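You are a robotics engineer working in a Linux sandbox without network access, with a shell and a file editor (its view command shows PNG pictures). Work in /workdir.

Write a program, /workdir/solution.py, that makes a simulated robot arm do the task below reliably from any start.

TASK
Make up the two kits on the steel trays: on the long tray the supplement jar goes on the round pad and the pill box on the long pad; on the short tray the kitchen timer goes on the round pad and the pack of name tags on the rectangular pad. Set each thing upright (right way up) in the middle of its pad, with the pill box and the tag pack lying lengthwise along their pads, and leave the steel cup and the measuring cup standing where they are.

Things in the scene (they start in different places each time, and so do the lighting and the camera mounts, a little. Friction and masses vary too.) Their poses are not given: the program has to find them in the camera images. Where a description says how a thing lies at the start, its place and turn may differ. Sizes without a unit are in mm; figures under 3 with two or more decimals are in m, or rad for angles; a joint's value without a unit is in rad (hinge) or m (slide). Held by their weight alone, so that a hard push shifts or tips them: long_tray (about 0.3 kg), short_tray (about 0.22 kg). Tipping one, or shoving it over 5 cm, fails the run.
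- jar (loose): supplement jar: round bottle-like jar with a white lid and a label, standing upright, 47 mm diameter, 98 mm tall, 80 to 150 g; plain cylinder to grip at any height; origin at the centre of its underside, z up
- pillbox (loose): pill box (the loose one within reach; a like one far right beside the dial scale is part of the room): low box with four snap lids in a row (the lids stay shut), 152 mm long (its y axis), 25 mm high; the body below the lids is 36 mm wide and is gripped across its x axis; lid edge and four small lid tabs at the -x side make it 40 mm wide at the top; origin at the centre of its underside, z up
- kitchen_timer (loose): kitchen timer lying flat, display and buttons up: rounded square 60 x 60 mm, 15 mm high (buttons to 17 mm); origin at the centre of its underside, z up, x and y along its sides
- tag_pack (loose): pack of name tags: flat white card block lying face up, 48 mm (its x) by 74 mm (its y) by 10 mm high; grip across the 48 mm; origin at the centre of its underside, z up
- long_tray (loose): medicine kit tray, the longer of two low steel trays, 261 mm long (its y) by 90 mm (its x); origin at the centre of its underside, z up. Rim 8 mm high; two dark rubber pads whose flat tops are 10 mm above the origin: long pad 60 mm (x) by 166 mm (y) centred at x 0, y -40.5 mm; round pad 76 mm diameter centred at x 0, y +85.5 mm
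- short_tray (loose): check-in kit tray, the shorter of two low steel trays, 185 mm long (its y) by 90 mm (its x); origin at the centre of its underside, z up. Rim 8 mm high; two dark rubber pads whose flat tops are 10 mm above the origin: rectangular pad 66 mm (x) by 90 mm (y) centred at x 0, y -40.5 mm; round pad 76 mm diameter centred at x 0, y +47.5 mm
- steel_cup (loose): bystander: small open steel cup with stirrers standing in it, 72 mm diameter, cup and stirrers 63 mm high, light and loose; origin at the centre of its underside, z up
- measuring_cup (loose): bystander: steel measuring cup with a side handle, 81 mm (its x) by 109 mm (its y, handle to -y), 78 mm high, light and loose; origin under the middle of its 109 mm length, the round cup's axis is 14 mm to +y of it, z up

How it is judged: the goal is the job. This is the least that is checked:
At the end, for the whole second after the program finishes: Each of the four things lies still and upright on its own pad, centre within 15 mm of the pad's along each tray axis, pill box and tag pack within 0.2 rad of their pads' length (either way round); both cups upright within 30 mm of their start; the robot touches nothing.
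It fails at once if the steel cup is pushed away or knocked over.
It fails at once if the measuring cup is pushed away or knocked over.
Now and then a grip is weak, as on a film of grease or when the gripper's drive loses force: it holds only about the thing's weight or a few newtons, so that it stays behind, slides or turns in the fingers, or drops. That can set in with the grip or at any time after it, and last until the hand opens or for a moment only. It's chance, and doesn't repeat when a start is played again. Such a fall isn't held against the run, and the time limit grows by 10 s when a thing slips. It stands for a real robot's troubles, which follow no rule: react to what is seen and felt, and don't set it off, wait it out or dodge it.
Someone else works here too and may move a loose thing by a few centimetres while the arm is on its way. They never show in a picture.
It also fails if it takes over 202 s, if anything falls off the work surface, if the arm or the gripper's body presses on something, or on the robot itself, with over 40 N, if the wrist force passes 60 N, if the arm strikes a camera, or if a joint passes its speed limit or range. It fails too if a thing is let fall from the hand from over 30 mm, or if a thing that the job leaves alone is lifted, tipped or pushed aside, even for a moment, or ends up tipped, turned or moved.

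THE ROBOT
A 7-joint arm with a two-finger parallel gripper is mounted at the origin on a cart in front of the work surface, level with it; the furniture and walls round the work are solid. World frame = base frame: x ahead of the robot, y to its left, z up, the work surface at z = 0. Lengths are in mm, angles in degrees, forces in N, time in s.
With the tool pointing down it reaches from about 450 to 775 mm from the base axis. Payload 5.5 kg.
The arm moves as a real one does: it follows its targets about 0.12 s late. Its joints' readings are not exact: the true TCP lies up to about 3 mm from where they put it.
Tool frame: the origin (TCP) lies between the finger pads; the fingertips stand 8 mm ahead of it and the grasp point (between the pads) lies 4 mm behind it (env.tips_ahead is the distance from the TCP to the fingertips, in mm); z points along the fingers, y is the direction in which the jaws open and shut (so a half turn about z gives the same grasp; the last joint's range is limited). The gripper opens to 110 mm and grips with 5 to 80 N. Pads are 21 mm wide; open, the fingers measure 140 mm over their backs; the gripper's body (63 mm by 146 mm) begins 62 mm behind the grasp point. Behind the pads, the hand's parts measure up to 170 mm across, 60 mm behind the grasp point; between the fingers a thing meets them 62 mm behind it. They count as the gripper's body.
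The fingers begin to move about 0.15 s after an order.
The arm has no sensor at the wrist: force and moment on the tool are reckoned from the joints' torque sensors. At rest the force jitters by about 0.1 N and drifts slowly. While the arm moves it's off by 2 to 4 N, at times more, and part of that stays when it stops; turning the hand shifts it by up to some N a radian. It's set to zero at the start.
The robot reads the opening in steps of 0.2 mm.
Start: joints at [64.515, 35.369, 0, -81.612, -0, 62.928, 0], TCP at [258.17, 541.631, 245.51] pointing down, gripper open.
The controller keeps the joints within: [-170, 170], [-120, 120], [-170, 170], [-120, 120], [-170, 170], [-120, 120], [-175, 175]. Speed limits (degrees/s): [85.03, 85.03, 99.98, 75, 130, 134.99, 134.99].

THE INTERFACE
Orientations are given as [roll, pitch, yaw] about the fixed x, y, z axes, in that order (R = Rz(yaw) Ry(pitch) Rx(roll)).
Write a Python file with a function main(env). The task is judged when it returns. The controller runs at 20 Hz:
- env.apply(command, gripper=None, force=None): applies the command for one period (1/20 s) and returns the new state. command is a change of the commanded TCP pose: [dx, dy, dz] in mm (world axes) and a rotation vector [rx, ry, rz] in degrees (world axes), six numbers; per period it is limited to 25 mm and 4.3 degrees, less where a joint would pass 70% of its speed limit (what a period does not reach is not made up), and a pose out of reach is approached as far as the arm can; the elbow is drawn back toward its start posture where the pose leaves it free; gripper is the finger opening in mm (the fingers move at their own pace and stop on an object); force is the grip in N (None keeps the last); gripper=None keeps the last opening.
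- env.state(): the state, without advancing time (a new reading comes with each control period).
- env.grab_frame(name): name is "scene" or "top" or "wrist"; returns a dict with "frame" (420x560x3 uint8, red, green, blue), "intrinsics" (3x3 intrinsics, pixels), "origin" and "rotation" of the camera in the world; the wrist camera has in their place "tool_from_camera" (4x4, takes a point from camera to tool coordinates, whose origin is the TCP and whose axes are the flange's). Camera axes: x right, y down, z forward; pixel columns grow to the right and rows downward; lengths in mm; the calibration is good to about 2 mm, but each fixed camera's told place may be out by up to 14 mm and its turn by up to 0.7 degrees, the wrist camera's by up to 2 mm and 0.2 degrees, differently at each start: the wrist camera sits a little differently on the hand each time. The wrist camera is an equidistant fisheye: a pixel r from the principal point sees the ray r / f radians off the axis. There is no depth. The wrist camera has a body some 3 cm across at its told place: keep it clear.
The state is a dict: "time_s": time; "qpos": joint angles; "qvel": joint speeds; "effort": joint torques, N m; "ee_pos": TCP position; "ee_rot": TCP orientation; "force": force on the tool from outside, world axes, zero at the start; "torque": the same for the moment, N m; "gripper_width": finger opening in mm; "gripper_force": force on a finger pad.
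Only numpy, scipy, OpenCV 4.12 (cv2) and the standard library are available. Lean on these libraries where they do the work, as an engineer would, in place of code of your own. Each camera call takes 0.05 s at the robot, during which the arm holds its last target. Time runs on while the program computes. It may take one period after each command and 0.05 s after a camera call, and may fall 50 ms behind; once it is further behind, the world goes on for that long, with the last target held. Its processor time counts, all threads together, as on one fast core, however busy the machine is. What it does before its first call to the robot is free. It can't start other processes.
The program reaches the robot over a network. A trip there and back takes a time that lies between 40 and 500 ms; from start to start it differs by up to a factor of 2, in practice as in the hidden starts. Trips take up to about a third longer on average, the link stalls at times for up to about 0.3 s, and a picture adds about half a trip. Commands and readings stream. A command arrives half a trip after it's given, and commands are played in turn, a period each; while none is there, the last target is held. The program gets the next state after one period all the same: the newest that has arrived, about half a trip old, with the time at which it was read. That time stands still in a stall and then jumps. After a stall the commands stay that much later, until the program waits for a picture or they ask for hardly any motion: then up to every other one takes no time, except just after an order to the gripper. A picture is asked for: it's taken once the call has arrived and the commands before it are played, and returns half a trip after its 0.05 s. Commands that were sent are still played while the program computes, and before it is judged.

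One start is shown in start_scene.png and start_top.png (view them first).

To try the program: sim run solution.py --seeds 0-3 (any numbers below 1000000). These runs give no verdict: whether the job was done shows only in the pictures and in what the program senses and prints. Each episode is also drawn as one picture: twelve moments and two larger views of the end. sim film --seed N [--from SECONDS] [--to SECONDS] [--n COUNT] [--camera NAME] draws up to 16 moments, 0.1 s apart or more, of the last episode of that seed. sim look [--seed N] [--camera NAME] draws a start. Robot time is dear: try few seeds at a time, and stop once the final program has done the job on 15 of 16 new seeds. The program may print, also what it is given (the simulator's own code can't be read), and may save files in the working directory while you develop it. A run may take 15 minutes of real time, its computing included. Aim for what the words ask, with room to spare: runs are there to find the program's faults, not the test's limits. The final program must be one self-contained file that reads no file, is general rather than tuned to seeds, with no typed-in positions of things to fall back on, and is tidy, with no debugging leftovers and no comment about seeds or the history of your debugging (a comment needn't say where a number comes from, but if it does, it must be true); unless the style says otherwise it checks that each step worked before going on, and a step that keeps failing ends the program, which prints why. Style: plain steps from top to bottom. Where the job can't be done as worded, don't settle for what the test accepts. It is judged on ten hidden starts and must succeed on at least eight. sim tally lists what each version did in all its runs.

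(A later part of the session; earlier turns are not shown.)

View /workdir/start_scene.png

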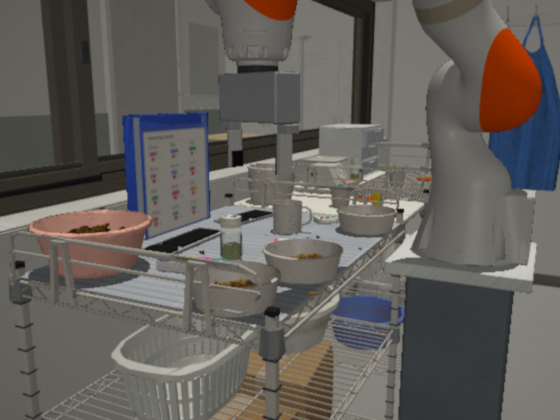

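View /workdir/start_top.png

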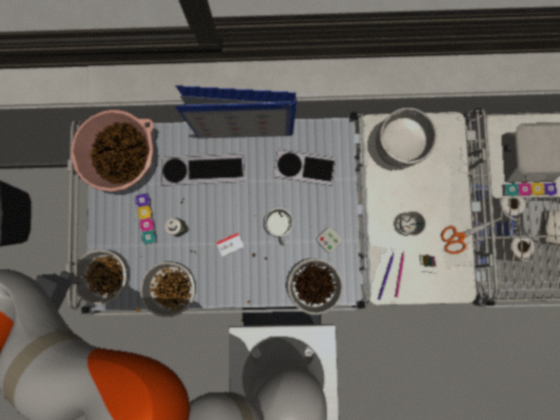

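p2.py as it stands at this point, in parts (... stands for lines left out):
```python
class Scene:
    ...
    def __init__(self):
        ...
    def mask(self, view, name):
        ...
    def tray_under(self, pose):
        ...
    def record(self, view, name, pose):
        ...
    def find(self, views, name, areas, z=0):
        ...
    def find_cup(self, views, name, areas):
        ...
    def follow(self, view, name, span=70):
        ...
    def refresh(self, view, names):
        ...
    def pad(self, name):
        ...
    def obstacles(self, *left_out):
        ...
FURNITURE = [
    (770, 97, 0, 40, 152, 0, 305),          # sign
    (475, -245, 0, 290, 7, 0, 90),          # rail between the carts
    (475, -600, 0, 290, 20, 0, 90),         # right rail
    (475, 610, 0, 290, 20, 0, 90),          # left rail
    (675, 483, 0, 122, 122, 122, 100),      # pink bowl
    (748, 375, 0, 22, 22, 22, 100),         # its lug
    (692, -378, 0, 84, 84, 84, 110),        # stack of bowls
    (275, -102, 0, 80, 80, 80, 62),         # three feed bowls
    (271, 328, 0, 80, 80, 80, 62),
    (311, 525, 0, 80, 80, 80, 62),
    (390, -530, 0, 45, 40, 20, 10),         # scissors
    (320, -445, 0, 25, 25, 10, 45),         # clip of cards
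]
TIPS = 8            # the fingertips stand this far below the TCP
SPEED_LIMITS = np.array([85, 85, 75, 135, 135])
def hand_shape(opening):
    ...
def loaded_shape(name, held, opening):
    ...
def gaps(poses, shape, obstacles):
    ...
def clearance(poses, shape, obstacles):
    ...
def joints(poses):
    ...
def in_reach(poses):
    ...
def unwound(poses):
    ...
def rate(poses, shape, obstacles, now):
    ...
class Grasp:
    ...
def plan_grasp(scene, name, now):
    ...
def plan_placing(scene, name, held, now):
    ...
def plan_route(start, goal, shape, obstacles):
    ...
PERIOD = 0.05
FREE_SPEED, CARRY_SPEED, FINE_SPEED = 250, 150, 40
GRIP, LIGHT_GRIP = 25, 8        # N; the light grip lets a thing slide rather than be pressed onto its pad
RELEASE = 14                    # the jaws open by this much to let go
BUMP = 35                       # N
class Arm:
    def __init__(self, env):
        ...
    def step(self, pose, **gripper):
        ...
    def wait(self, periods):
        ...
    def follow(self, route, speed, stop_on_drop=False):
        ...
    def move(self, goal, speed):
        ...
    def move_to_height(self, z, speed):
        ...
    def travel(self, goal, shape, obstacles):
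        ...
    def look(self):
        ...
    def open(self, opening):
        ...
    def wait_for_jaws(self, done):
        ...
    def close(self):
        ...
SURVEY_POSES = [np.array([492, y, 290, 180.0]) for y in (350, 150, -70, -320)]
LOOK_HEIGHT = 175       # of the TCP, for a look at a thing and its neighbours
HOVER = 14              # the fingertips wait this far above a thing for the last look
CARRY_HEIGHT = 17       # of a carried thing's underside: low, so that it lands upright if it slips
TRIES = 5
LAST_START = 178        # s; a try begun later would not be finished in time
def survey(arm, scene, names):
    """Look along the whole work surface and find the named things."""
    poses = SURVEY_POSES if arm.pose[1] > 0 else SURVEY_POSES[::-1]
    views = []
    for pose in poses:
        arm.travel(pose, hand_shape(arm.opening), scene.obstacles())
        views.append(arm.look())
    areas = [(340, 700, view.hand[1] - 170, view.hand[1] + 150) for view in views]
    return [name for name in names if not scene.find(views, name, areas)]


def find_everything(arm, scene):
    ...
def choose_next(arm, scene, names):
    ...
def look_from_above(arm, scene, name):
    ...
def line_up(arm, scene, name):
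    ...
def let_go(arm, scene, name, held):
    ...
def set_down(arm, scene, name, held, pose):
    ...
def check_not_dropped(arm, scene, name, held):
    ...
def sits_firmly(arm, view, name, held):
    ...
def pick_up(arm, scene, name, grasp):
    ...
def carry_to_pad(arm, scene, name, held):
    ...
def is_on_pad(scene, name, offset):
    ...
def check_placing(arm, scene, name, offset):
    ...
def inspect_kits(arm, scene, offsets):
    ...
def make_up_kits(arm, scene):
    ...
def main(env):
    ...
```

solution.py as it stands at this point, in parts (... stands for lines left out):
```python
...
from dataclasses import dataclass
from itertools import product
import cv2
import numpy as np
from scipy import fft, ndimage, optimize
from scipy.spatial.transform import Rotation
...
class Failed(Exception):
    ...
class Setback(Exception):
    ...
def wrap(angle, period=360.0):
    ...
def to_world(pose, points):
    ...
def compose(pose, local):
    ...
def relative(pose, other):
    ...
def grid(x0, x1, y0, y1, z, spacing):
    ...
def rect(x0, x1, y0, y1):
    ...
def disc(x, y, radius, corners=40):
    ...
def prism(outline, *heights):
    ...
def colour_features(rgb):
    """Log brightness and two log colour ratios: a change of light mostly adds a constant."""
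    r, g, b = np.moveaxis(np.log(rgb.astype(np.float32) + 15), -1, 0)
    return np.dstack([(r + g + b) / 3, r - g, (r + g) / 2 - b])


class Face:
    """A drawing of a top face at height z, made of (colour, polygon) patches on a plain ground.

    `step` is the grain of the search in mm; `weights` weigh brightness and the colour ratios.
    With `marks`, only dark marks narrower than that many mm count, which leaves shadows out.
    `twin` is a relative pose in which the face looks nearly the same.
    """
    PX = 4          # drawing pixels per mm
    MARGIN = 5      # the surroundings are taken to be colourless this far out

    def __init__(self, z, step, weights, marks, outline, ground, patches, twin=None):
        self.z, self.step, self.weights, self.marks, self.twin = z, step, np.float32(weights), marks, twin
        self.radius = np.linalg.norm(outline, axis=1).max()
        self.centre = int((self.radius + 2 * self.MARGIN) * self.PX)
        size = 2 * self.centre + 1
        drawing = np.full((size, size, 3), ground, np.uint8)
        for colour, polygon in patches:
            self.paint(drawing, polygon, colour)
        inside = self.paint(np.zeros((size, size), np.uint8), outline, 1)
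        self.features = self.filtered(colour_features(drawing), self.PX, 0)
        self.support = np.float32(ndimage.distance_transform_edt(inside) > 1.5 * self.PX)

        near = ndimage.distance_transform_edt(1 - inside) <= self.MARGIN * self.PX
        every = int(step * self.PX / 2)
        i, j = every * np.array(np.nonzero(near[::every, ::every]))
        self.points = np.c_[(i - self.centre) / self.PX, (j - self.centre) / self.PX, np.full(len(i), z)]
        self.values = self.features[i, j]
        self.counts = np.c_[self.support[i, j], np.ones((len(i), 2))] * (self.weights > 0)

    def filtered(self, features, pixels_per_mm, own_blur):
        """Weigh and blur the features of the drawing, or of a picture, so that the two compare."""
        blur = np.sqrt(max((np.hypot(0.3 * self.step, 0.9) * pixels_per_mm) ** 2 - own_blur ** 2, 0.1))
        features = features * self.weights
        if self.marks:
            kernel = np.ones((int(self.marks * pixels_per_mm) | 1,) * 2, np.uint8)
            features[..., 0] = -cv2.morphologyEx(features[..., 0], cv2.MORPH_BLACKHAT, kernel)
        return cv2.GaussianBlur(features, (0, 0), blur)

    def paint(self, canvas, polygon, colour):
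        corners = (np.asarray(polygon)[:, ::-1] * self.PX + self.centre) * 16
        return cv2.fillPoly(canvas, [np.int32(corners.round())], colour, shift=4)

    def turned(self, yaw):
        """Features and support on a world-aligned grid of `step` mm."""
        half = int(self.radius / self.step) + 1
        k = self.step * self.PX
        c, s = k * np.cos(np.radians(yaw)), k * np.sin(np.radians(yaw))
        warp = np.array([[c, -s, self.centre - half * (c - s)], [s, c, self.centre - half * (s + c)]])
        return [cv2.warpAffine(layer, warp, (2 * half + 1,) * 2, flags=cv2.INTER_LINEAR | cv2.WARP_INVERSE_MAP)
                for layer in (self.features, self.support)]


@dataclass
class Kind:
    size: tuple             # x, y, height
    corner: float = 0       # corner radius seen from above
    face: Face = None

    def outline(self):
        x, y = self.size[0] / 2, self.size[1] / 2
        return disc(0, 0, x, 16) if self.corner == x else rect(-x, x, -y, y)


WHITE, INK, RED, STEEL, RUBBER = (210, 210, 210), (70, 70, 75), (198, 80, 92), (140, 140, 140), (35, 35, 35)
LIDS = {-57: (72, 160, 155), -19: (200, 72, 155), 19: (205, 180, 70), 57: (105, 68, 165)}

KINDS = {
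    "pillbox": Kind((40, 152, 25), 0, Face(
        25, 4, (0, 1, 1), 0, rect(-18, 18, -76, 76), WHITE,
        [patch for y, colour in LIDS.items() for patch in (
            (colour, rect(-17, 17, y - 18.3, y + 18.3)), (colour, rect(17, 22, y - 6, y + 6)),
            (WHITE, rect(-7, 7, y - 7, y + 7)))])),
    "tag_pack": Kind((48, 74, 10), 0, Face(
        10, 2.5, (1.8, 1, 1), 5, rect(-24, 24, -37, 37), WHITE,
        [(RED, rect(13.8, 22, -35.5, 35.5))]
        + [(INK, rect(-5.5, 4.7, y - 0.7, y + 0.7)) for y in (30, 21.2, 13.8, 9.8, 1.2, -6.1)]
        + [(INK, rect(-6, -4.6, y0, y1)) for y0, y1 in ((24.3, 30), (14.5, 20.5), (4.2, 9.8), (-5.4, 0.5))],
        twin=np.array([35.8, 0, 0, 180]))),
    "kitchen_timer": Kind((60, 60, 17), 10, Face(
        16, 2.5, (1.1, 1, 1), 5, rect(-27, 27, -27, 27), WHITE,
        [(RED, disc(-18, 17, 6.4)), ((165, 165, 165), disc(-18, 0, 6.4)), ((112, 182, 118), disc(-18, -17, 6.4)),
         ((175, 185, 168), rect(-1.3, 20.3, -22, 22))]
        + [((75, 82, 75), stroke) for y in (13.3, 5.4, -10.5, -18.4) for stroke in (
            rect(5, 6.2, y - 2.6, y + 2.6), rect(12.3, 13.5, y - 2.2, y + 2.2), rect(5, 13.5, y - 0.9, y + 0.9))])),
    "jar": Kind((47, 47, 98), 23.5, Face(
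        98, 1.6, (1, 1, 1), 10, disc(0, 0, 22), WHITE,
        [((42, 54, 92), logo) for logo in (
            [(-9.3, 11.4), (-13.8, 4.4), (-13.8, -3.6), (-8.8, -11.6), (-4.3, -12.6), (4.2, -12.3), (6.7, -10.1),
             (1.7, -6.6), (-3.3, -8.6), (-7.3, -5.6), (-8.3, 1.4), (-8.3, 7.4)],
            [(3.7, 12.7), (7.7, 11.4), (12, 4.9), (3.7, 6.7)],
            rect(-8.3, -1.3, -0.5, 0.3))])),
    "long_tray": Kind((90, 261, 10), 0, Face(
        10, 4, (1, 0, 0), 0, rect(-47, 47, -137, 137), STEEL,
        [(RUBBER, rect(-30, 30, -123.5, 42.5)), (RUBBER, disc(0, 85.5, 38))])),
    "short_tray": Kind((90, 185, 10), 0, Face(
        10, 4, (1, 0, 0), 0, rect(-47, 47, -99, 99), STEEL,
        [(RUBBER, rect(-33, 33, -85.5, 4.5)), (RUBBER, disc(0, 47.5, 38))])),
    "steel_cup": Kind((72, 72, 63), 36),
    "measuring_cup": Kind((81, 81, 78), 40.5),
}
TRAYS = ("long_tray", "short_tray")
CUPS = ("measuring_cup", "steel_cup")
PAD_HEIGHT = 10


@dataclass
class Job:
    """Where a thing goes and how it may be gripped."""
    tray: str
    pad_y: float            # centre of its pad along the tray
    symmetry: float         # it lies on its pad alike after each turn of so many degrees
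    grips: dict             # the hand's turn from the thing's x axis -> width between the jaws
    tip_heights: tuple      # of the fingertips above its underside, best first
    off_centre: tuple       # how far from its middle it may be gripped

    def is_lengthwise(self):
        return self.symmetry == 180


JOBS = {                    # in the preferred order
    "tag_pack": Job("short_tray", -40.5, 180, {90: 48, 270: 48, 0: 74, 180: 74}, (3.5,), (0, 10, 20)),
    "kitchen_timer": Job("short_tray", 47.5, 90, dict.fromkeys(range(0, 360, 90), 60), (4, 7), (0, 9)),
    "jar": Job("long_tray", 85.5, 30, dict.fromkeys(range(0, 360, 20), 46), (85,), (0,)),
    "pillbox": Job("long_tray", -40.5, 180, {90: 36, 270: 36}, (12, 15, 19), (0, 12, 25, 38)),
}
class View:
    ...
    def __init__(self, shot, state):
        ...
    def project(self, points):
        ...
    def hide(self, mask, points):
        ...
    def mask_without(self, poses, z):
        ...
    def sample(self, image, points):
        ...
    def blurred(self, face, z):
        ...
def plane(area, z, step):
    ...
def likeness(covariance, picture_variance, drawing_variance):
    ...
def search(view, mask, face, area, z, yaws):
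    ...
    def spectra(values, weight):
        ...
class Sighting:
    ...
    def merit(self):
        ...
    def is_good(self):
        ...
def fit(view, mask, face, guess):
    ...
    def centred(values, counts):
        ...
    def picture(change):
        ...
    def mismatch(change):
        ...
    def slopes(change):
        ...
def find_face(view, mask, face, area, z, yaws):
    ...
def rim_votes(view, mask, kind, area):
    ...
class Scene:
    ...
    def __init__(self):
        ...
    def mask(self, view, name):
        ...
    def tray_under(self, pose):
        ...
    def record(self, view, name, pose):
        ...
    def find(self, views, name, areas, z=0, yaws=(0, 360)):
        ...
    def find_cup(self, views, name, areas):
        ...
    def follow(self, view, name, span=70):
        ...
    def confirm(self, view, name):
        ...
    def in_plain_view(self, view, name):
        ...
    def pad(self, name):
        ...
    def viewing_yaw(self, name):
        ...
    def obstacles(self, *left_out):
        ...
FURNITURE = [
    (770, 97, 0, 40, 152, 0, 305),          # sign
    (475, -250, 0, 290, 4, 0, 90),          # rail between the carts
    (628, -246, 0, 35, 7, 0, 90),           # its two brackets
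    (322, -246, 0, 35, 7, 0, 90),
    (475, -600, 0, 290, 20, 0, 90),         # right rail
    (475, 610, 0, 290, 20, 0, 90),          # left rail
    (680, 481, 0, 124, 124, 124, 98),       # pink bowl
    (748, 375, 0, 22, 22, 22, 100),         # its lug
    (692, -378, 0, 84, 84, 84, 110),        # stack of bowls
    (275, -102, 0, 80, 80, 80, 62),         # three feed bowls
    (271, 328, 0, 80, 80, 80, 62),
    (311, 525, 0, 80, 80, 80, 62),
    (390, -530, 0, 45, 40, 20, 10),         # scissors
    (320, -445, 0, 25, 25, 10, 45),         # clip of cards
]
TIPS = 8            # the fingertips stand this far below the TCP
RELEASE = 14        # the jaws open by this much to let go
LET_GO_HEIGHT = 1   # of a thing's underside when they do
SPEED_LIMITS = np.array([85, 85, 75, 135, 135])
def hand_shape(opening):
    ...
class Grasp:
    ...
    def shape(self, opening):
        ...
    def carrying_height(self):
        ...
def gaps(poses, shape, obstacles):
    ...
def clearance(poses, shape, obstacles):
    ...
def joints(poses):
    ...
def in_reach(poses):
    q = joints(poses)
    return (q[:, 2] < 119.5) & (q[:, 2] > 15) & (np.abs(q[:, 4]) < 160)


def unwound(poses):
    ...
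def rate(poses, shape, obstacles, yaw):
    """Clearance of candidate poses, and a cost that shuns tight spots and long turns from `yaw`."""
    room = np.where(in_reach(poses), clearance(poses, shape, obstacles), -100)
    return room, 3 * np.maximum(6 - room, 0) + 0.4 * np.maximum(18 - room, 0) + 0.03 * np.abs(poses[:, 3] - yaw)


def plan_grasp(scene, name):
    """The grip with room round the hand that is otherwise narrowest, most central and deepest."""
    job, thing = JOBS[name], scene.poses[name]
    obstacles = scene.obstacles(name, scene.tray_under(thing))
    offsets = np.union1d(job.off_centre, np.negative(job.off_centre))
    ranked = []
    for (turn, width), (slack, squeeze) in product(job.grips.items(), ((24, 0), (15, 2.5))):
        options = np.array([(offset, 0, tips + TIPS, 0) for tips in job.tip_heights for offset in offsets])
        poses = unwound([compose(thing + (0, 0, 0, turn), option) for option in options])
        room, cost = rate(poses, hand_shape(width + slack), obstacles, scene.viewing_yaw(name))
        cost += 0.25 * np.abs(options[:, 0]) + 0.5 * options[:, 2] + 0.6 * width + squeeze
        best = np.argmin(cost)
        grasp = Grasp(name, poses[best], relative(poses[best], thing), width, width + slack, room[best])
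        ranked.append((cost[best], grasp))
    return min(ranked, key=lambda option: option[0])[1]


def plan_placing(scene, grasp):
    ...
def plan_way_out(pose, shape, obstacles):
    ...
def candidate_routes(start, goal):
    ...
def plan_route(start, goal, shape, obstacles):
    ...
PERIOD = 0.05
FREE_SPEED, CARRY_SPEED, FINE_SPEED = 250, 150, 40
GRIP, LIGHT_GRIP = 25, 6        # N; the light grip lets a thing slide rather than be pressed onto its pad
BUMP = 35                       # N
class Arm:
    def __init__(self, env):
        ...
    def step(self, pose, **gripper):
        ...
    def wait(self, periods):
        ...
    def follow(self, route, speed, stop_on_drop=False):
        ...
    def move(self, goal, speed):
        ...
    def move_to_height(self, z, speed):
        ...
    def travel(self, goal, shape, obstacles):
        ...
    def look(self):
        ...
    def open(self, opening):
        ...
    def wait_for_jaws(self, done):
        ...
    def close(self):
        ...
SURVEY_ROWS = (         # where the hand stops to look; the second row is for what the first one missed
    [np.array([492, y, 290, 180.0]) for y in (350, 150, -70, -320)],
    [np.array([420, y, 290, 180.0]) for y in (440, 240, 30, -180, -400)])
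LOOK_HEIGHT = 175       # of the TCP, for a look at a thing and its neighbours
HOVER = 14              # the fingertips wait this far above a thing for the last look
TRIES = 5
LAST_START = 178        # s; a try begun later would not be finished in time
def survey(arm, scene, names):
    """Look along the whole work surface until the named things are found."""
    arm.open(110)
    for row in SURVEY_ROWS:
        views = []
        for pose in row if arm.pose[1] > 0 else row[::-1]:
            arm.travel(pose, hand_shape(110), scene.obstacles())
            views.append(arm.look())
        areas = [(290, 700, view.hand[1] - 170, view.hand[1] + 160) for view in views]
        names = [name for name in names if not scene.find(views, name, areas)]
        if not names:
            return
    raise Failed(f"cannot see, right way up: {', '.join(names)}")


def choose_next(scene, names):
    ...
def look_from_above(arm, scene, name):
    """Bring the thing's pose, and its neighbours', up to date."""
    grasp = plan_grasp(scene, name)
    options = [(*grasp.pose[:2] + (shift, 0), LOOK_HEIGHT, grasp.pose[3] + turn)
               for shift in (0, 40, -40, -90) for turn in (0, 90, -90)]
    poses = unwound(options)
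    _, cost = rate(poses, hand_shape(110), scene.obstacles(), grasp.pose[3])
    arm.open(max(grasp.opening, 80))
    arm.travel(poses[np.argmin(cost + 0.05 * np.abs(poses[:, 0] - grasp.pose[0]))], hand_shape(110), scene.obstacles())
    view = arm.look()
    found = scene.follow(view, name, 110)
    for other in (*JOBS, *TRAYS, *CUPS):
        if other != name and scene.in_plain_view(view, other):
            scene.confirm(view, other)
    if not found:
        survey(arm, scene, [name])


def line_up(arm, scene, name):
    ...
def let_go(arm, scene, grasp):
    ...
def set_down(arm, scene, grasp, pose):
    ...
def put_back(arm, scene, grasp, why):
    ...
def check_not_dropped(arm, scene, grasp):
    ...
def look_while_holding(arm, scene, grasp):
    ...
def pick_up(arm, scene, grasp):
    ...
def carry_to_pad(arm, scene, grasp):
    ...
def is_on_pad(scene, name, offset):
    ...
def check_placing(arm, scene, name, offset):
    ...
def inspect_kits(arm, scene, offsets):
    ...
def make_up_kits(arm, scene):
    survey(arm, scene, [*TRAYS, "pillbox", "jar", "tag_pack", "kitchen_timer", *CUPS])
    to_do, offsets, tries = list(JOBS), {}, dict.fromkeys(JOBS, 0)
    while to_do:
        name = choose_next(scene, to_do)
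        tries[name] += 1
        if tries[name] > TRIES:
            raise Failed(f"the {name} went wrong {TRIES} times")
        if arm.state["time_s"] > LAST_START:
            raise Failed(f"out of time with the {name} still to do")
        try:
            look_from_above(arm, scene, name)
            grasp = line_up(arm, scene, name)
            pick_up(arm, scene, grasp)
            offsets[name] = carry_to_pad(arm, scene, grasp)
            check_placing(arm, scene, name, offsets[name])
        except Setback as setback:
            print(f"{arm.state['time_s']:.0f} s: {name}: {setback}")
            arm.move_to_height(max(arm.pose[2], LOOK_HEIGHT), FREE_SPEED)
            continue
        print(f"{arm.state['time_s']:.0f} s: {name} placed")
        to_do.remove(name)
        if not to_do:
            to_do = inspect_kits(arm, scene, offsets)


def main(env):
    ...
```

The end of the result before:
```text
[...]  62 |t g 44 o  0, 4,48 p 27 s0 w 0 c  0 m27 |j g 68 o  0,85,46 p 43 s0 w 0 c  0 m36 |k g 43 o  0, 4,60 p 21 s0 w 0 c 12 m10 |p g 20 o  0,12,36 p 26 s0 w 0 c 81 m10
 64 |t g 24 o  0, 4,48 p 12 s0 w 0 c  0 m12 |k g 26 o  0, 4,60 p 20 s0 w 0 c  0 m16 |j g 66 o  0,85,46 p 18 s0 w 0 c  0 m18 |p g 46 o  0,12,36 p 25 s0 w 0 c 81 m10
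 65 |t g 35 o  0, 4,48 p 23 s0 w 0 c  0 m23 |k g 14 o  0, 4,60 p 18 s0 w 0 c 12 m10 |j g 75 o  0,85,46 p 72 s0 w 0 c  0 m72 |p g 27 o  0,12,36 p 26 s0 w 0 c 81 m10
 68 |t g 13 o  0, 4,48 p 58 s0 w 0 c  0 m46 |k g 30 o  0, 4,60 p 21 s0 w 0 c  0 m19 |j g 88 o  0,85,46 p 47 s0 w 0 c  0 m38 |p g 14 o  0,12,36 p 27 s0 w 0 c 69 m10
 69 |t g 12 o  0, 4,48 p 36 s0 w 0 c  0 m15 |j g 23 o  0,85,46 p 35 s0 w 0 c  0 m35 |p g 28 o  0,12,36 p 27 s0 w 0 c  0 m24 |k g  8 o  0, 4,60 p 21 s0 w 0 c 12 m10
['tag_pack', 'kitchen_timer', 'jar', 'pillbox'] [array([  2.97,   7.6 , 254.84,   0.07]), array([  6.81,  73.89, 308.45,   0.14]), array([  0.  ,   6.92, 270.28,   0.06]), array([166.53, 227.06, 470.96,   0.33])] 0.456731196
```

```bash
cd /workdir; python3 - <<'E'
s=open('solution.py').read()
a="    return room, 3 * np.maximum(6 - room, 0) + 0.4 * np.maximum(18 - room, 0) + 0.03 * np.abs(poses[:, 3] - yaw)"
assert a in s
s=s.replace(a,"    tightness = sum(weight * np.maximum(wanted - room, 0) for wanted, weight in ((3.5, 6), (6, 3), (18, 0.4)))\n    return room, tightness + 0.03 * np.abs(poses[:, 3] - yaw)")
open('solution.py','w').write(s)
E
cat solution.py wrap.py > dbg.py; sim run dbg.py --seeds 36,32,26,7
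```

```text
seed 36: ran (93.16 s, 7.53 s of it while the program computed)
  peaks (forces smoothed over 0.04 s; joint_speed as a share of its limit): {'wrist_N': 4.12, 'joint_speed': 0.51}
  printed:
    29 s: tag_pack placed
    46 s: kitchen_timer placed
    64 s: jar placed
    86 s: pillbox placed
    jar: -1.4, -0.8 mm from mid-pad
    pillbox: -8.0, -0.4 mm, -0.3 deg from mid-pad
    tag_pack: +0.6, +0.4 mm, +0.3 deg from mid-pad
    kitchen_timer: -0.9, +0.2 mm from mid-pad
    Both kits are made up.
    data/run_17992153907
seed 32: ran (96.92 s, 7.55 s of it while the program computed)
  peaks (forces smoothed over 0.04 s; joint_speed as a share of its limit): {'wrist_N': 4.58, 'joint_speed': 0.48}
  printed:
    32 s: tag_pack placed
    50 s: jar placed
    69 s: kitchen_timer placed
    89 s: pillbox placed
    jar: -0.6, -0.3 mm from mid-pad
    pillbox: +1.0, +0.9 mm, +0.0 deg from mid-pad
    tag_pack: +0.5, +0.1 mm, +0.2 deg from mid-pad
    kitchen_timer: +0.4, -1.4 mm from mid-pad
    Both kits are made up.
    data/run_17992154001
seed 26: ran (94.45 s, 7.38 s of it while the program computed)
  peaks (forces smoothed over 0.04 s; joint_speed as a share of its limit): {'wrist_N': 11.64, 'joint_speed': 0.51}
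  printed:
    31 s: kitchen_timer placed
    47 s: jar placed
    68 s: pillbox placed
    88 s: tag_pack placed
    tag_pack: -0.6, -7.2 mm, +0.6 deg from mid-pad
    kitchen_timer: +0.1, -0.6 mm from mid-pad
    jar: +0.4, -0.6 mm from mid-pad
    pillbox: -0.8, +0.3 mm, +0.1 deg from mid-pad
    Both kits are made up.
    data/run_17992153936
seed 7: ran (96.74 s, 7.67 s of it while the program computed)
  peaks (forces smoothed over 0.04 s; joint_speed as a share of its limit): {'wrist_N': 4.17, 'joint_speed': 0.51}
  printed:
    32 s: tag_pack placed
    53 s: kitchen_timer placed
    68 s: jar placed
    89 s: pillbox placed
    jar: +1.1, +0.4 mm from mid-pad
    pillbox: +1.8, +1.2 mm, +0.4 deg from mid-pad
    tag_pack: +1.0, +0.2 mm, -0.1 deg from mid-pad
    kitchen_timer: +0.8, -1.4 mm from mid-pad
    Both kits are made up.
    data/run_17992153902
seed 7 drawn, picture: /workdir/pics/film_16_7.png
seed 26 drawn, picture: /workdir/pics/film_16_26.png
seed 32 drawn, picture: /workdir/pics/film_16_32.png
seed 36 drawn, picture: /workdir/pics/film_16_36.png
4 run
```

```bash
cd /workdir; for r in 17992153907 17992153936 17992153902; do echo; grep -v "plan_route.*climb 0" data/run_$r.txt | cut -c1-420; done
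```

View /workdir/pics/film_16_26.png

View /workdir/pics/film_16_36.png

```text

  13.9 {'long_tray': array([657.8, 221.8,   0. ,  -2.5]), 'short_tray': array([622.4, -33.4,   0. ,   8.2]), 'pillbox': array([522. , 401.8,   0. , 246.8]), 'jar': array([ 420.4, -144.3,    0. ,   -0.3]), 'tag_pack': array([464.9,  -7.3,   0. ,  12.1]), 'kitchen_timer': array([425.6, 117.1,   0. , 331.6]), 'measuring_cup': array([443. , 316.5,   0. ,   0. ]), 'steel_cup': array([ 453.5, -349.1,    0. ,    0. ])}
  16.9 find_face (['tag_pack'], array([465.7,  -6.8,   0. ,  12.2]), 0.91, 1.0, 'v', 4)
  18.8 find_face (['tag_pack'], array([465.4,  -7.2,   0. ,  12.1]), 0.95, 1.0, 'v', 5)
  18.9 line_up tag_pack [465.4  -7.2  11.5 282.1] held [  0.    0.  -11.5  90. ] open 72 room 54
  22.4 INHAND tag_pack [1.7 0.1 0.  0.4] 0.96 0.97 47.7 25 v 6
  22.4 plan_placing [626.5 -73.9  22.5 277.8] room 33 [0. 0.]
  25.0 INHAND tag_pack [0.1 0.  0.  0.1] 0.96 0.93 47.7 25 v 7
  25.0 CONFIRM short_tray True [ 1.4  0.3  0.  -0. ] 0.93 0.53 v 7
  25.0 plan_placing [627.9 -73.4  22.5 277.8] room 31 [0. 0.]
  29.0 find_face (['tag_pack'], array([629.8, -72.5,  11. ,   8.5]), 0.92, 1.0, 'v', 8)
  29.0 CONFIRM short_tray True [-0.1  0.2  0.  -0.1] 0.94 0.72 v 8
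  33.9 find_face (['kitchen_timer'], array([423.2, 117. ,   0. , 331.6]), 0.91, 1.0, 'v', 9)
  35.9 find_face (['kitchen_timer'], array([422.7, 117.2,   0. , 331.1]), 0.94, 1.0, 'v', 10)
  36.0 line_up kitchen_timer [422.7 117.2  12.   61.1] held [  0.   0. -12. -90.] open 84 room 84
  39.5 INHAND kitchen_timer [ 0.5  0.1  0.  -0.1] 0.94 1.0 60.3 25 v 11
  39.5 plan_placing [616.4  14.1  23.   98.2] room 21 [0. 0.]
  42.4 INHAND kitchen_timer [-0.  0.  0. -0.] 0.94 1.0 60.3 25 v 12
  42.4 CONFIRM short_tray True [-3.7 -0.6  0.   0.3] 0.86 0.24 v 12
  42.4 plan_placing [612.6  12.9  23.   98.5] room 20 [0. 0.]
  46.6 find_face (['kitchen_timer'], array([613.8,  12.9,  11. ,   8.9]), 0.92, 1.0, 'v', 13)
  46.6 CONFIRM short_tray True [ 0.6  0.1  0.  -0.4] 0.85 0.25 v 13
  49.1 find_face (['jar'], array([ 418.7, -144.1,    0. ,  360. ]), 0.89, 1.0, 'v', 14)
  50.9 find_face (['jar'], array([ 418.5, -143.8,    0. ,    0.2]), 0.9, 1.0, 'v', 15)
  51.0 line_up jar [ 418.5 -143.8   93.    80.2] held [  0.   0. -93. -80.] open 70 room 23
  54.5 INHAND jar [-0.5  0.3  0.   0.2] 0.91 0.99 45.3 25 v 16
  54.5 plan_placing [662.1 307.  104.   90. ] room 18 [0. 0.]
  59.8 INHAND jar [-0.  -0.1  0.  -0.1] 0.9 0.99 45.3 25 v 17
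  59.9 CONFIRM long_tray True [-1.5  0.5  0.   0.2] 0.94 0.57 v 17
  59.9 plan_placing [660.3 307.6 104.   90. ] room 20 [0. 0.]
  63.7 find_face (['jar'], array([658.5, 307.1,  11. ,  10.1]), 0.89, 1.0, 'v', 18)
  63.7 CONFIRM long_tray True [0.2 0.1 0.  0.2] 0.94 0.67 v 18
  68.8 find_face (['pillbox'], array([520.3, 403.9,   0. , 246.8]), 0.95, 1.0, 'v', 19)
  70.8 find_face (['pillbox'], array([520.3, 403.7,   0. , 246.8]), 0.95, 0.67, 'v', 20)
  70.8 line_up pillbox [485.3 418.7  20.  336.8] held [ 38.  -0. -20. -90.] open 60 room 8
  74.4 INHAND pillbox [-1.6  0.1  0.   0.6] 0.93 0.4 35.8 25 v 21
  74.4 plan_placing [650.2 220.3  31.  267.3] room 5 [-5.  0.]
  75.2 plan_route [650.2 220.3  39.  267.3] climb 3
  78.8 INHAND pillbox [ 0.1  0.   0.  -0.2] 0.93 0.42 35.8 25 v 22
  78.8 find_face (['long_tray'], None, 0.0, 0.0, 'v', 22)
  78.8 CONFIRM long_tray False [0. 0. 0. 0.] 0.0 0.0 v 22
  80.5 INHAND pillbox [ 0.   0.   0.  -0.2] 0.93 0.42 35.8 25 v 23
  80.6 find_face (['long_tray'], array([659.1, 222.9,   0. ,  -2.1]), 0.93, 0.26, 'v', 23)
  81.8 plan_placing [650.9 220.8  31.  267.3] room 5 [-7.  0.]
  85.9 find_face (['pillbox'], array([649.9, 183.3,  11. , 177.5]), 0.94, 0.97, 'v', 24)
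  85.9 CONFIRM long_tray True [-0.2  0.1  0.  -0.2] 0.92 0.31 v 24
  88.9 find_face (['jar'], array([661. , 306.6,  10. ,   9.8]), 0.86, 1.0, 'v', 25)
  89.1 find_face (['pillbox'], array([649.6, 181.2,  10. , 177.5]), 0.94, 1.0, 'v', 25)
  89.1 CONFIRM long_tray True [ 0.2 -1.1  0.   0.1] 0.88 0.41 v 25
  91.5 find_face (['tag_pack'], array([629.8, -74.5,  10. ,   8.3]), 0.91, 1.0, 'v', 26)
  91.6 find_face (['kitchen_timer'], array([616. ,  12.2,  10. ,   8.8]), 0.88, 1.0, 'v', 26)
  91.6 CONFIRM short_tray True [ 2.7 -1.4  0.   0. ] 0.91 0.2 v 26

  14.2 {'long_tray': array([625.6, 227. ,   0. ,   4.2]), 'short_tray': array([633.1, -18.1,   0. , 352. ]), 'pillbox': array([453.1, 367.1,   0. , 267.4]), 'jar': array([459.8,  45.5,   0. , 124.8]), 'tag_pack': array([412.3, 246.7,   0. , 338.2]), 'kitchen_timer': array([ 450.8, -151.1,    0. ,    5.8]), 'measuring_cup': array([491. , 187.5,   0. ,   0. ]), 'steel_cup': array([ 510.5, -412. ,    0. ,    0. ])}
  17.2 find_face (['kitchen_timer'], array([ 453.5, -150.2,    0. ,    5.1]), 0.93, 1.0, 'v', 4)
  19.3 find_face (['kitchen_timer'], array([ 452.8, -149.8,    0. ,    5.2]), 0.94, 1.0, 'v', 5)
  19.4 line_up kitchen_timer [ 452.8 -149.8   12.    95.2] held [  0.   0. -12. -90.] open 84 room 25
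  23.2 INHAND kitchen_timer [ 1.8 -0.   0.  -0.4] 0.94 1.0 60.3 25 v 6
  23.2 plan_placing [637.9  29.2  23.   82.4] room 16 [0. 0.]
  26.4 INHAND kitchen_timer [-0.  -0.1  0.  -0. ] 0.94 1.0 60.3 25 v 7
  26.4 CONFIRM short_tray True [2.5 1.3 0.  0.1] 0.93 0.52 v 7
  26.4 plan_placing [640.5  30.2  23.   82.6] room 13 [0. 0.]
  31.0 find_face (['kitchen_timer'], array([642.9,  29.4,  11. , 352.3]), 0.92, 1.0, 'v', 8)
  31.0 CONFIRM short_tray True [ 0.7  1.5  0.  -0.1] 0.95 0.74 v 8
  33.7 find_face (['jar'], array([463.4,  47.5,   0. , 125.1]), 0.9, 1.0, 'v', 9)
  33.7 CONFIRM short_tray True [-0.5 -1.9  0.  -0.1] 0.93 0.7 v 9
  35.5 find_face (['jar'], array([463.2,  47.6,   0. , 125.2]), 0.91, 1.0, 'v', 10)
  35.6 line_up jar [463.2  47.6  93.   85.2] held [  0.   0. -93.  40.] open 70 room 81
  39.4 INHAND jar [ 0.3  0.2  0.  -0.1] 0.92 0.98 45.3 25 v 11
  39.4 plan_placing [619.7 312.2 104.   90. ] room 32 [0. 0.]
  43.3 INHAND jar [-0.1  0.1  0.  -0.2] 0.91 0.99 45.3 25 v 12
  43.3 CONFIRM long_tray True [ 0.   2.2  0.  -0.4] 0.94 0.57 v 12
  43.3 plan_placing [620.3 314.4 104.   90. ] room 30 [0. 0.]
  47.5 find_face (['jar'], array([620.3, 313.8,  11. , 129.8]), 0.9, 1.0, 'v', 13)
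  47.5 CONFIRM long_tray True [ 0.3  0.5  0.  -0. ] 0.94 0.67 v 13
  53.0 find_face (['pillbox'], array([456.9, 365.9,   0. , 267.4]), 0.95, 1.0, 'v', 14)
  55.2 find_face (['pillbox'], array([456.7, 365.9,   0. , 267.4]), 0.96, 0.92, 'v', 15)
  55.2 line_up pillbox [456.7 365.9  20.  357.4] held [  0.   0. -20. -90.] open 60 room 45
  59.5 INHAND pillbox [ 0.3 -0.1  0.  -0.1] 0.96 0.73 35.8 25 v 16
  59.5 plan_placing [628.8 189.1  31.  273.8] room 24 [0. 0.]
  59.7 plan_route [628.8 189.1  39.  273.8] climb 69
  63.6 INHAND pillbox [ 0.2  0.   0.  -0.1] 0.95 0.76 35.8 25 v 17
  63.6 CONFIRM long_tray True [ 0.6 -3.5  0.   0.3] 0.86 0.22 v 17
  63.6 plan_placing [629.8 185.7  31.  274.1] room 25 [0. 0.]
  68.1 find_face (['pillbox'], array([629.1, 185.9,  11. , 184.1]), 0.94, 1.0, 'v', 18)
  68.1 CONFIRM long_tray True [ 0.  -0.8  0.   0.1] 0.89 0.37 v 18
  70.8 find_face (['tag_pack'], array([415.5, 244.3,   0. , 337.9]), 0.92, 1.0, 'v', 19)
  73.0 find_face (['tag_pack'], array([415.3, 244.1,   0. , 337.8]), 0.96, 1.0, 'v', 20)
  73.0 line_up tag_pack [415.3 244.1  11.5 337.8] held [  0.    0.  -11.5   0. ] open 98 room 10
  76.8 INHAND tag_pack [-1.6  0.3  0.  -0.2] 0.94 0.98 73.6 25 v 21
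  76.8 plan_placing [627.7 -64.1  22.5 172.2] room 5 [-0. -7.]
  77.5 plan_route [627.7 -64.1  27.  172.2] climb 72
  84.0 INHAND tag_pack [0.1 0.  0.  0.1] 0.95 0.98 73.6 25 v 22
  84.0 CONFIRM short_tray True [-0.9 -1.5  0.   0.4] 0.92 0.18 v 22
  84.0 plan_placing [626.9 -65.5  22.5 172.6] room 6 [-0. -7.]
  88.1 find_face (['tag_pack'], array([627.7, -65.2,  11. , 172.7]), 0.94, 1.0, 'v', 23)
  88.1 CONFIRM short_tray True [ 0.1  0.   0.  -0.2] 0.87 0.24 v 23
  90.0 find_face (['tag_pack'], array([627.8, -66.1,  10. , 172.7]), 0.94, 1.0, 'v', 24)
  90.1 find_face (['kitchen_timer'], array([641.5,  27.6,  10. , 352.7]), 0.92, 1.0, 'v', 24)
  90.1 CONFIRM short_tray True [ 0.  -0.1  0.  -0. ] 0.9 0.27 v 24
  92.7 find_face (['jar'], array([619.5, 312.7,  10. , 130.2]), 0.88, 1.0, 'v', 25)
  92.8 find_face (['pillbox'], array([627.4, 187.8,  10. , 184.2]), 0.94, 1.0, 'v', 25)
  92.8 CONFIRM long_tray True [-1.3  2.7  0.  -0.1] 0.91 0.35 v 25

  14.5 {'long_tray': array([614. ,  -4.3,   0. , 353.4]), 'short_tray': array([571.7, 252.3,   0. ,   6.7]), 'pillbox': array([ 487. , -338. ,    0. ,  276.5]), 'jar': array([455.7, 100.6,   0. , 209.5]), 'tag_pack': array([404.9, 247.5,   0. , 348.3]), 'kitchen_timer': array([422.5, -65.9,   0. ,  42.7]), 'measuring_cup': array([327.5,  63. ,   0. ,   0. ]), 'steel_cup': array([474.5, 394.5,   0. ,   0. ])}
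  18.6 find_face (['tag_pack'], array([406. , 246.3,   0. , 348. ]), 0.93, 1.0, 'v', 4)
  18.6 CONFIRM short_tray True [-0.3 -0.4  0.   0.2] 0.97 1.0 v 4
  20.9 find_face (['tag_pack'], array([405.5, 246. ,   0. , 348. ]), 0.95, 1.0, 'v', 5)
  20.9 line_up tag_pack [405.5 246.   11.5 258. ] held [  0.    0.  -11.5  90. ] open 72 room 11
  24.7 INHAND tag_pack [ 0.3 -0.1  0.   0.1] 0.96 0.97 47.7 25 v 6
  24.7 plan_placing [576.1 211.7  22.5 276.8] room 45 [0. 0.]
  27.4 INHAND tag_pack [-0.   0.   0.  -0.1] 0.96 0.97 47.7 25 v 7
  27.4 CONFIRM short_tray True [ 0.2  0.5  0.  -0.1] 0.9 0.53 v 7
  27.4 plan_placing [576.1 212.2  22.5 276.7] room 45 [0. 0.]
  31.7 find_face (['tag_pack'], array([576.9, 212.7,  11. ,   6.8]), 0.94, 1.0, 'v', 8)
  31.7 CONFIRM short_tray True [ 0.6 -0.8  0.  -0. ] 0.88 0.72 v 8
  36.6 find_face (['kitchen_timer'], array([423.7, -66.1,   0. ,  42.8]), 0.93, 1.0, 'v', 9)
  38.8 find_face (['kitchen_timer'], array([423.3, -66.1,   0. ,  42.7]), 0.94, 1.0, 'v', 10)
  38.9 line_up kitchen_timer [423.3 -66.1  12.   42.7] held [  0.   0. -12.   0.] open 84 room 22
  42.7 INHAND kitchen_timer [-0.  -0.2  0.  -0. ] 0.94 1.0 60.3 25 v 11
  42.7 plan_placing [566.5 298.8  23.   96.8] room 20 [0. 0.]
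  43.1 plan_route [566.5 298.8  31.   96.8] climb 11
  48.4 INHAND kitchen_timer [-0.  0.  0. -0.] 0.94 1.0 60.3 25 v 12
  48.4 CONFIRM short_tray True [-1.1  0.7  0.   0.3] 0.81 0.22 v 12
  48.5 plan_placing [565.2 299.4  23.   97.1] room 21 [0. 0.]
  52.9 find_face (['kitchen_timer'], array([565.8, 299.6,  11. ,  96.9]), 0.93, 1.0, 'v', 13)
  52.9 CONFIRM short_tray True [ 0.6  2.1  0.  -0.3] 0.78 0.24 v 13
  55.6 find_face (['jar'], array([457.3, 101.3,   0. , 209.4]), 0.9, 1.0, 'v', 14)
  57.4 find_face (['jar'], array([457.1, 101.5,   0. , 210. ]), 0.91, 1.0, 'v', 15)
  57.4 line_up jar [457.1 101.5  93.   90. ] held [  0.   0. -93. 120.] open 70 room 44
  61.4 INHAND jar [ 0.2 -0.3  0.  -0.1] 0.91 0.98 45.3 25 v 16
  61.4 plan_placing [624.3  80.4 104.   90. ] room 33 [0. 0.]
  64.2 INHAND jar [0.  0.  0.  0.1] 0.91 0.99 45.3 25 v 17
  64.2 CONFIRM long_tray True [ 0.7  0.6  0.  -0.1] 0.89 0.57 v 17
  64.2 plan_placing [625.1  80.9 104.   90. ] room 32 [0. 0.]
  68.4 find_face (['jar'], array([625.2,  80.5,  11. , 209.5]), 0.9, 1.0, 'v', 18)
  68.4 CONFIRM long_tray True [ 0.3  0.5  0.  -0.1] 0.89 0.67 v 18
  72.1 find_face (['pillbox'], array([ 487.1, -337.8,    0. ,  276.4]), 0.96, 1.0, 'v', 19)
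  72.2 plan_route [ 487.1 -337.8   47.   186.4] climb 1
  75.1 find_face (['pillbox'], array([ 486.7, -337.6,    0. ,  276.5]), 0.95, 0.81, 'v', 20)
  75.1 line_up pillbox [ 486.7 -337.6   20.   186.5] held [  0.   0. -20.  90.] open 60 room 7
  79.2 INHAND pillbox [-0.3  0.   0.  -0.1] 0.95 0.56 35.8 25 v 21
  79.2 plan_placing [610.6 -43.7  31.  263.3] room 26 [0. 0.]
  79.5 plan_route [610.6 -43.7  39.  263.3] climb 81
  84.9 INHAND pillbox [-0.1  0.   0.  -0. ] 0.95 0.56 35.8 25 v 22
  84.9 CONFIRM long_tray True [ 0.7 -0.7  0.   0.6] 0.87 0.22 v 22
  84.9 plan_placing [611.6 -44.5  31.  263.8] room 27 [0. 0.]
  89.4 find_face (['pillbox'], array([612. , -44.2,  11. , 353.8]), 0.95, 1.0, 'v', 23)
  89.4 CONFIRM long_tray True [-0.2 -0.8  0.  -0.2] 0.86 0.33 v 23
  92.1 find_face (['jar'], array([625.4,  80.3,  10. , 209.4]), 0.88, 1.0, 'v', 24)
  92.3 find_face (['pillbox'], array([611.9, -44.1,  10. , 353.9]), 0.94, 1.0, 'v', 24)
  92.3 CONFIRM long_tray True [-0.9 -0.1  0.  -0. ] 0.9 0.34 v 24
  95.0 find_face (['tag_pack'], array([576.3, 213.5,  10. ,   6.9]), 0.93, 1.0, 'v', 25)
  95.2 find_face (['kitchen_timer'], array([565.6, 299.2,  10. ,  97. ]), 0.93, 1.0, 'v', 25)
  95.2 CONFIRM short_tray True [-1.3 -1.   0.   0.3] 0.86 0.22 v 25
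```

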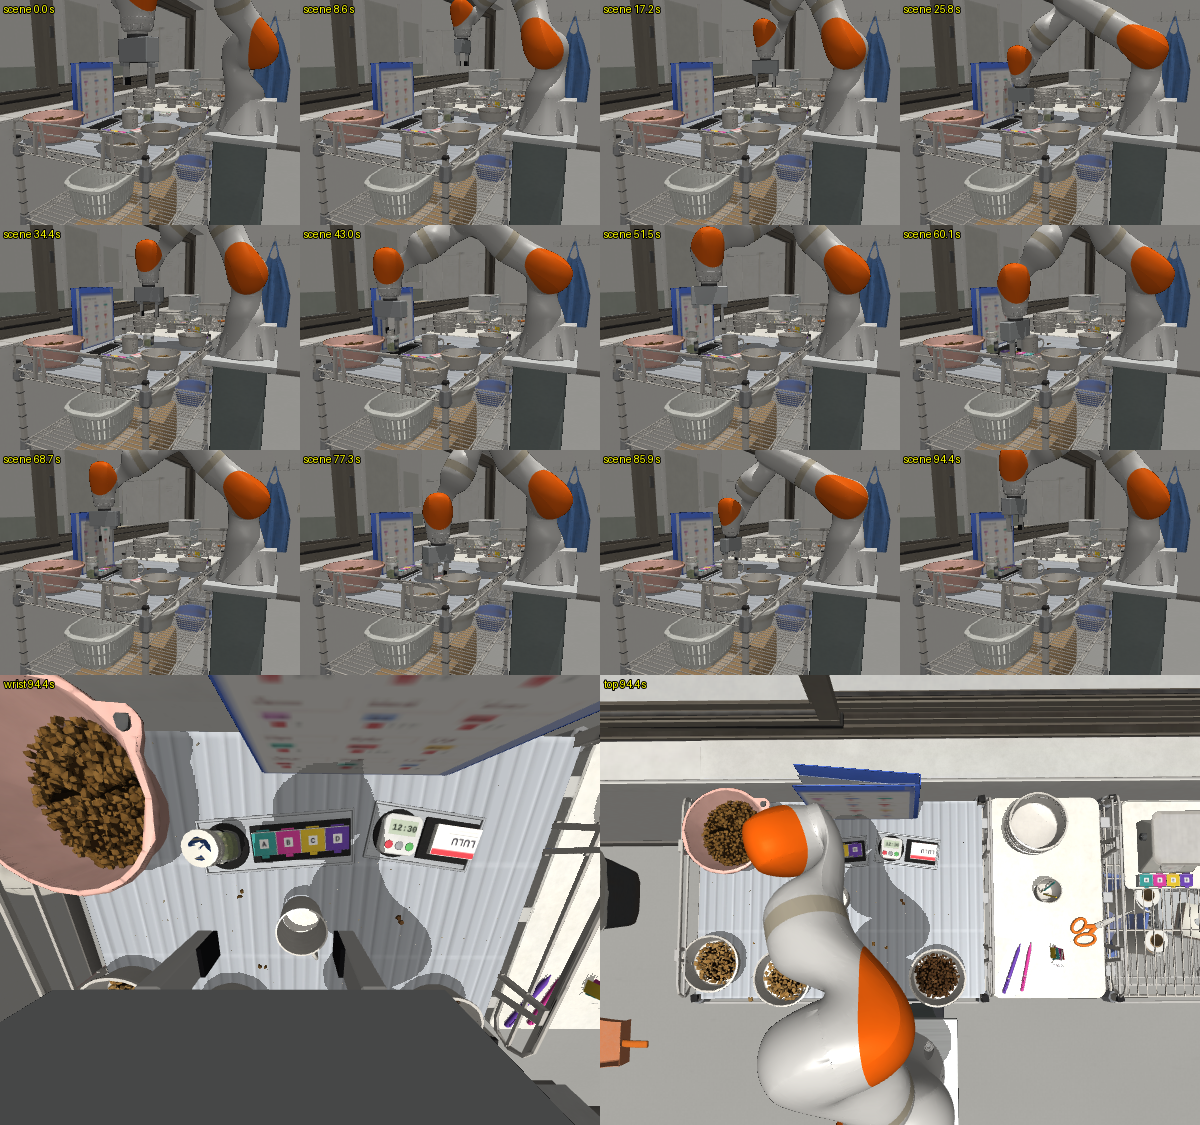

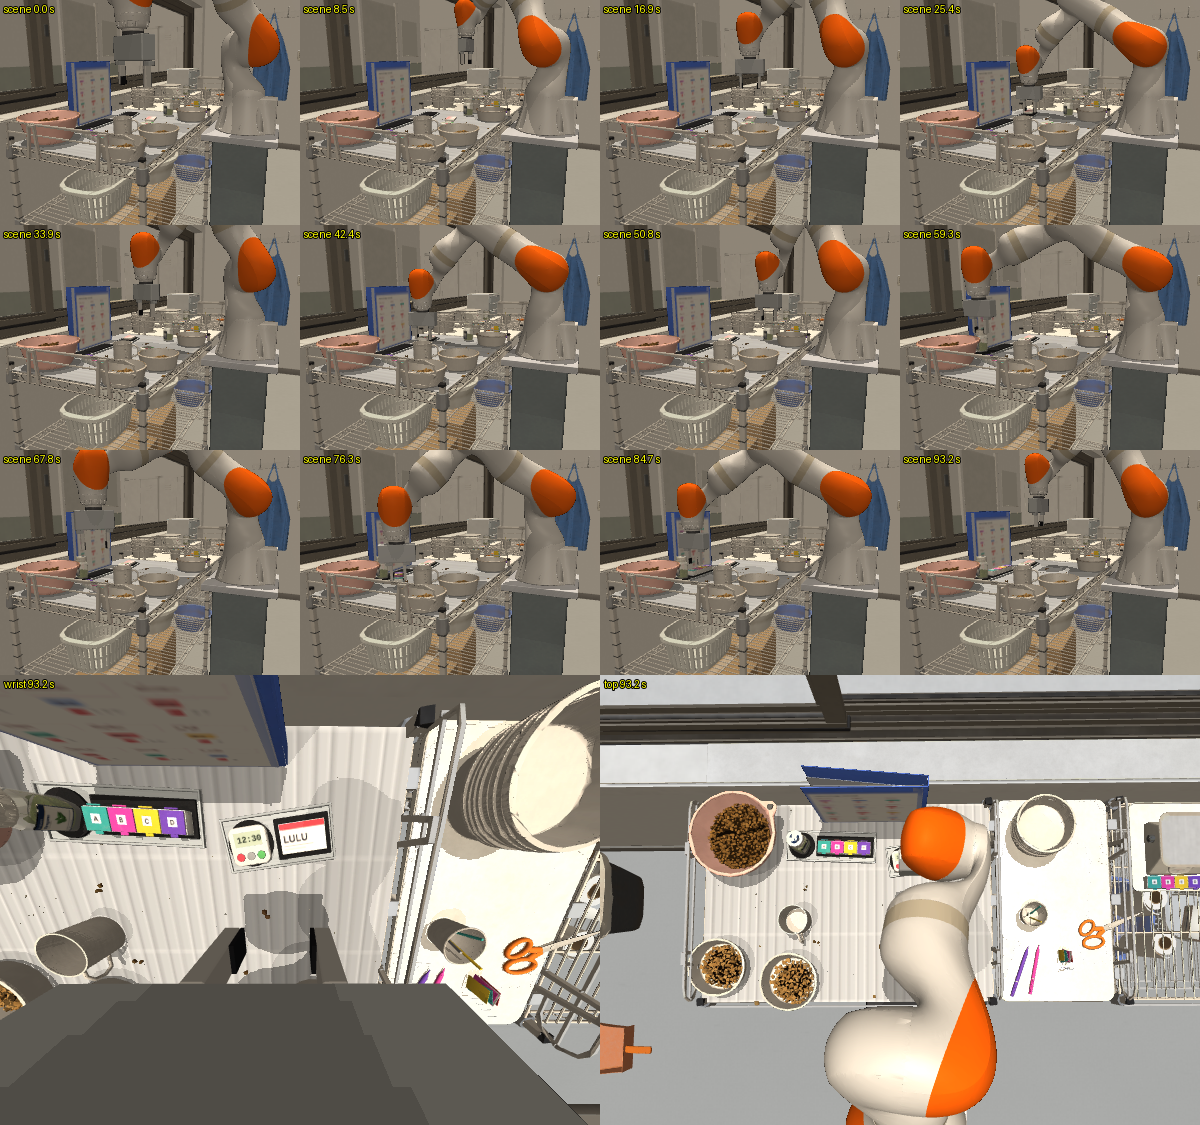

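```bash
cd /workdir; python3 - <<'E'
s=open('solution.py').read()
def R(a,b):
    global s
    assert s.count(a)==1,(s.count(a),a); s=s.replace(a,b)
R("    arm.open(110)\n","")
R("arm.travel(pose, hand_shape(110), scene.obstacles())","arm.travel(pose, hand_shape(arm.opening), scene.obstacles())")
R("""    arm.open(max(grasp.opening, 80))
    arm.travel(poses[np.argmin(cost + 0.05 * np.abs(poses[:, 0] - grasp.pose[0]))], hand_shape(110), scene.obstacles())
""","""    cost += 0.05 * np.abs(poses[:, 0] - grasp.pose[0])
    arm.travel(poses[np.argmin(cost)], hand_shape(arm.opening), scene.obstacles())
""")
R("rate(poses, hand_shape(110), scene.obstacles(), grasp.pose[3])","rate(poses, hand_shape(grasp.opening), scene.obstacles(), grasp.pose[3])")
R("""    return (q[:, 2] < 119.5) & (q[:, 2] > 15) & (np.abs(q[:, 4]) < 160)""","""    return (np.hypot(poses[:, 0], poses[:, 1]) > 414) & (q[:, 2] > 15) & (np.abs(q[:, 4]) < 160)""")
R("(85,), (0,))","(85,), (0, 6))")
R("""    ranked = []
    for (turn, width)""","""    tip_heights = job.tip_heights
    leans = not scene.tray_under(thing) and any(
        scene.tray_under(compose(thing, [x, y, 0, 0])) for x, y in KINDS[name].outline())
    if leans and tip_heights[0] < PAD_HEIGHT:
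        tip_heights += (PAD_HEIGHT + tip_heights[0],)
    ranked = []
    for (turn, width)""")
R("for tips in job.tip_heights for offset","for tips in tip_heights for offset")
R("        if not to_do:\n            to_do = inspect",'        if not to_do and arm.state["time_s"] < LAST_START:\n            to_do = inspect')
open('solution.py','w').write(s)
E
cat > inj.py <<'E'

_D={'done':set(),'g':None}
_cp=carry_to_pad
def carry_to_pad(arm,scene,g):
    _D['g']=(scene,g) if g.name not in _D['done'] and g.name in DROP else None
    _D['d']=np.random.default_rng().uniform(-8,22)
    try: return _cp(arm,scene,g)
    finally: _D['g']=None
_st=Arm.step
def _step(self,pose,**k):
    if _D['g']:
        sc,g=_D['g']; t=compose(pose,g.held); tr=JOBS[g.name].tray; r=np.abs(relative(sc.poses[tr],t)[:2])-np.divide(KINDS[tr].size[:2],2)
        if r.max()<_D['d']+30 and t[2]<24:
            _D['done'].add(g.name); _D['g']=None; _D['n']=6; k=dict(gripper=g.width+8); _log('INJECT',g.name,t,r)
    elif _D.get('n',0)>0:
        _D['n']-=1
        if _D['n']==0: k=dict(gripper=0)
    _st(self,pose,**k)
Arm.step=_step
DROP=list(JOBS)
E
cat solution.py wrap.py inj.py > dbg_drop.py; sim run dbg_drop.py --seeds 40,42,49
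```

```text
seed 40: ran (122.66 s, 8.58 s of it while the program computed)
  peaks (forces smoothed over 0.04 s; joint_speed as a share of its limit): {'wrist_N': 23.98, 'joint_speed': 0.5}
  printed:
    27 s: tag_pack: it slipped out of the fingers
    43 s: tag_pack placed
    64 s: kitchen_timer placed
    76 s: jar: it slipped out of the fingers
    90 s: jar placed
    107 s: pillbox: it slipped out of the fingers
    Stopped: the long_tray does not stay put
    data/run_17992155627
seed 42: ran (128.12 s, 8.03 s of it while the program computed)
  peaks (forces smoothed over 0.04 s; joint_speed as a share of its limit): {'wrist_N': 42.88, 'joint_speed': 0.49}
  printed:
    26 s: tag_pack: it slipped out of the fingers
    41 s: tag_pack placed
    55 s: kitchen_timer: it slipped out of the fingers
    70 s: kitchen_timer: it did not end up in the middle of its pad
    83 s: kitchen_timer placed
    95 s: jar: it slipped out of the fingers
    110 s: jar placed
    126 s: pillbox: it slipped out of the fingers
    Stopped: the hand ran into something near [632. 159.  41. 274.]
    data/run_17992155616
seed 49: ran (105.6 s, 8.93 s of it while the program computed)
  peaks (forces smoothed over 0.04 s; joint_speed as a share of its limit): {'wrist_N': 3.39, 'joint_speed': 0.5}; upsets: ['pillbox was moved 26 mm at 78.4 s']
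  printed:
    24 s: tag_pack: it slipped out of the fingers
    39 s: tag_pack placed
    50 s: kitchen_timer: it slipped out of the fingers
    69 s: kitchen_timer placed
    79 s: jar: it slipped out of the fingers
    Stopped: cannot see, right way up: jar
    data/run_17992155533
seed 40 drawn, picture: /workdir/pics/film_19_40.png
seed 42 drawn, picture: /workdir/pics/film_19_42.png
seed 49 drawn, picture: /workdir/pics/film_19_49.png
3 run
```

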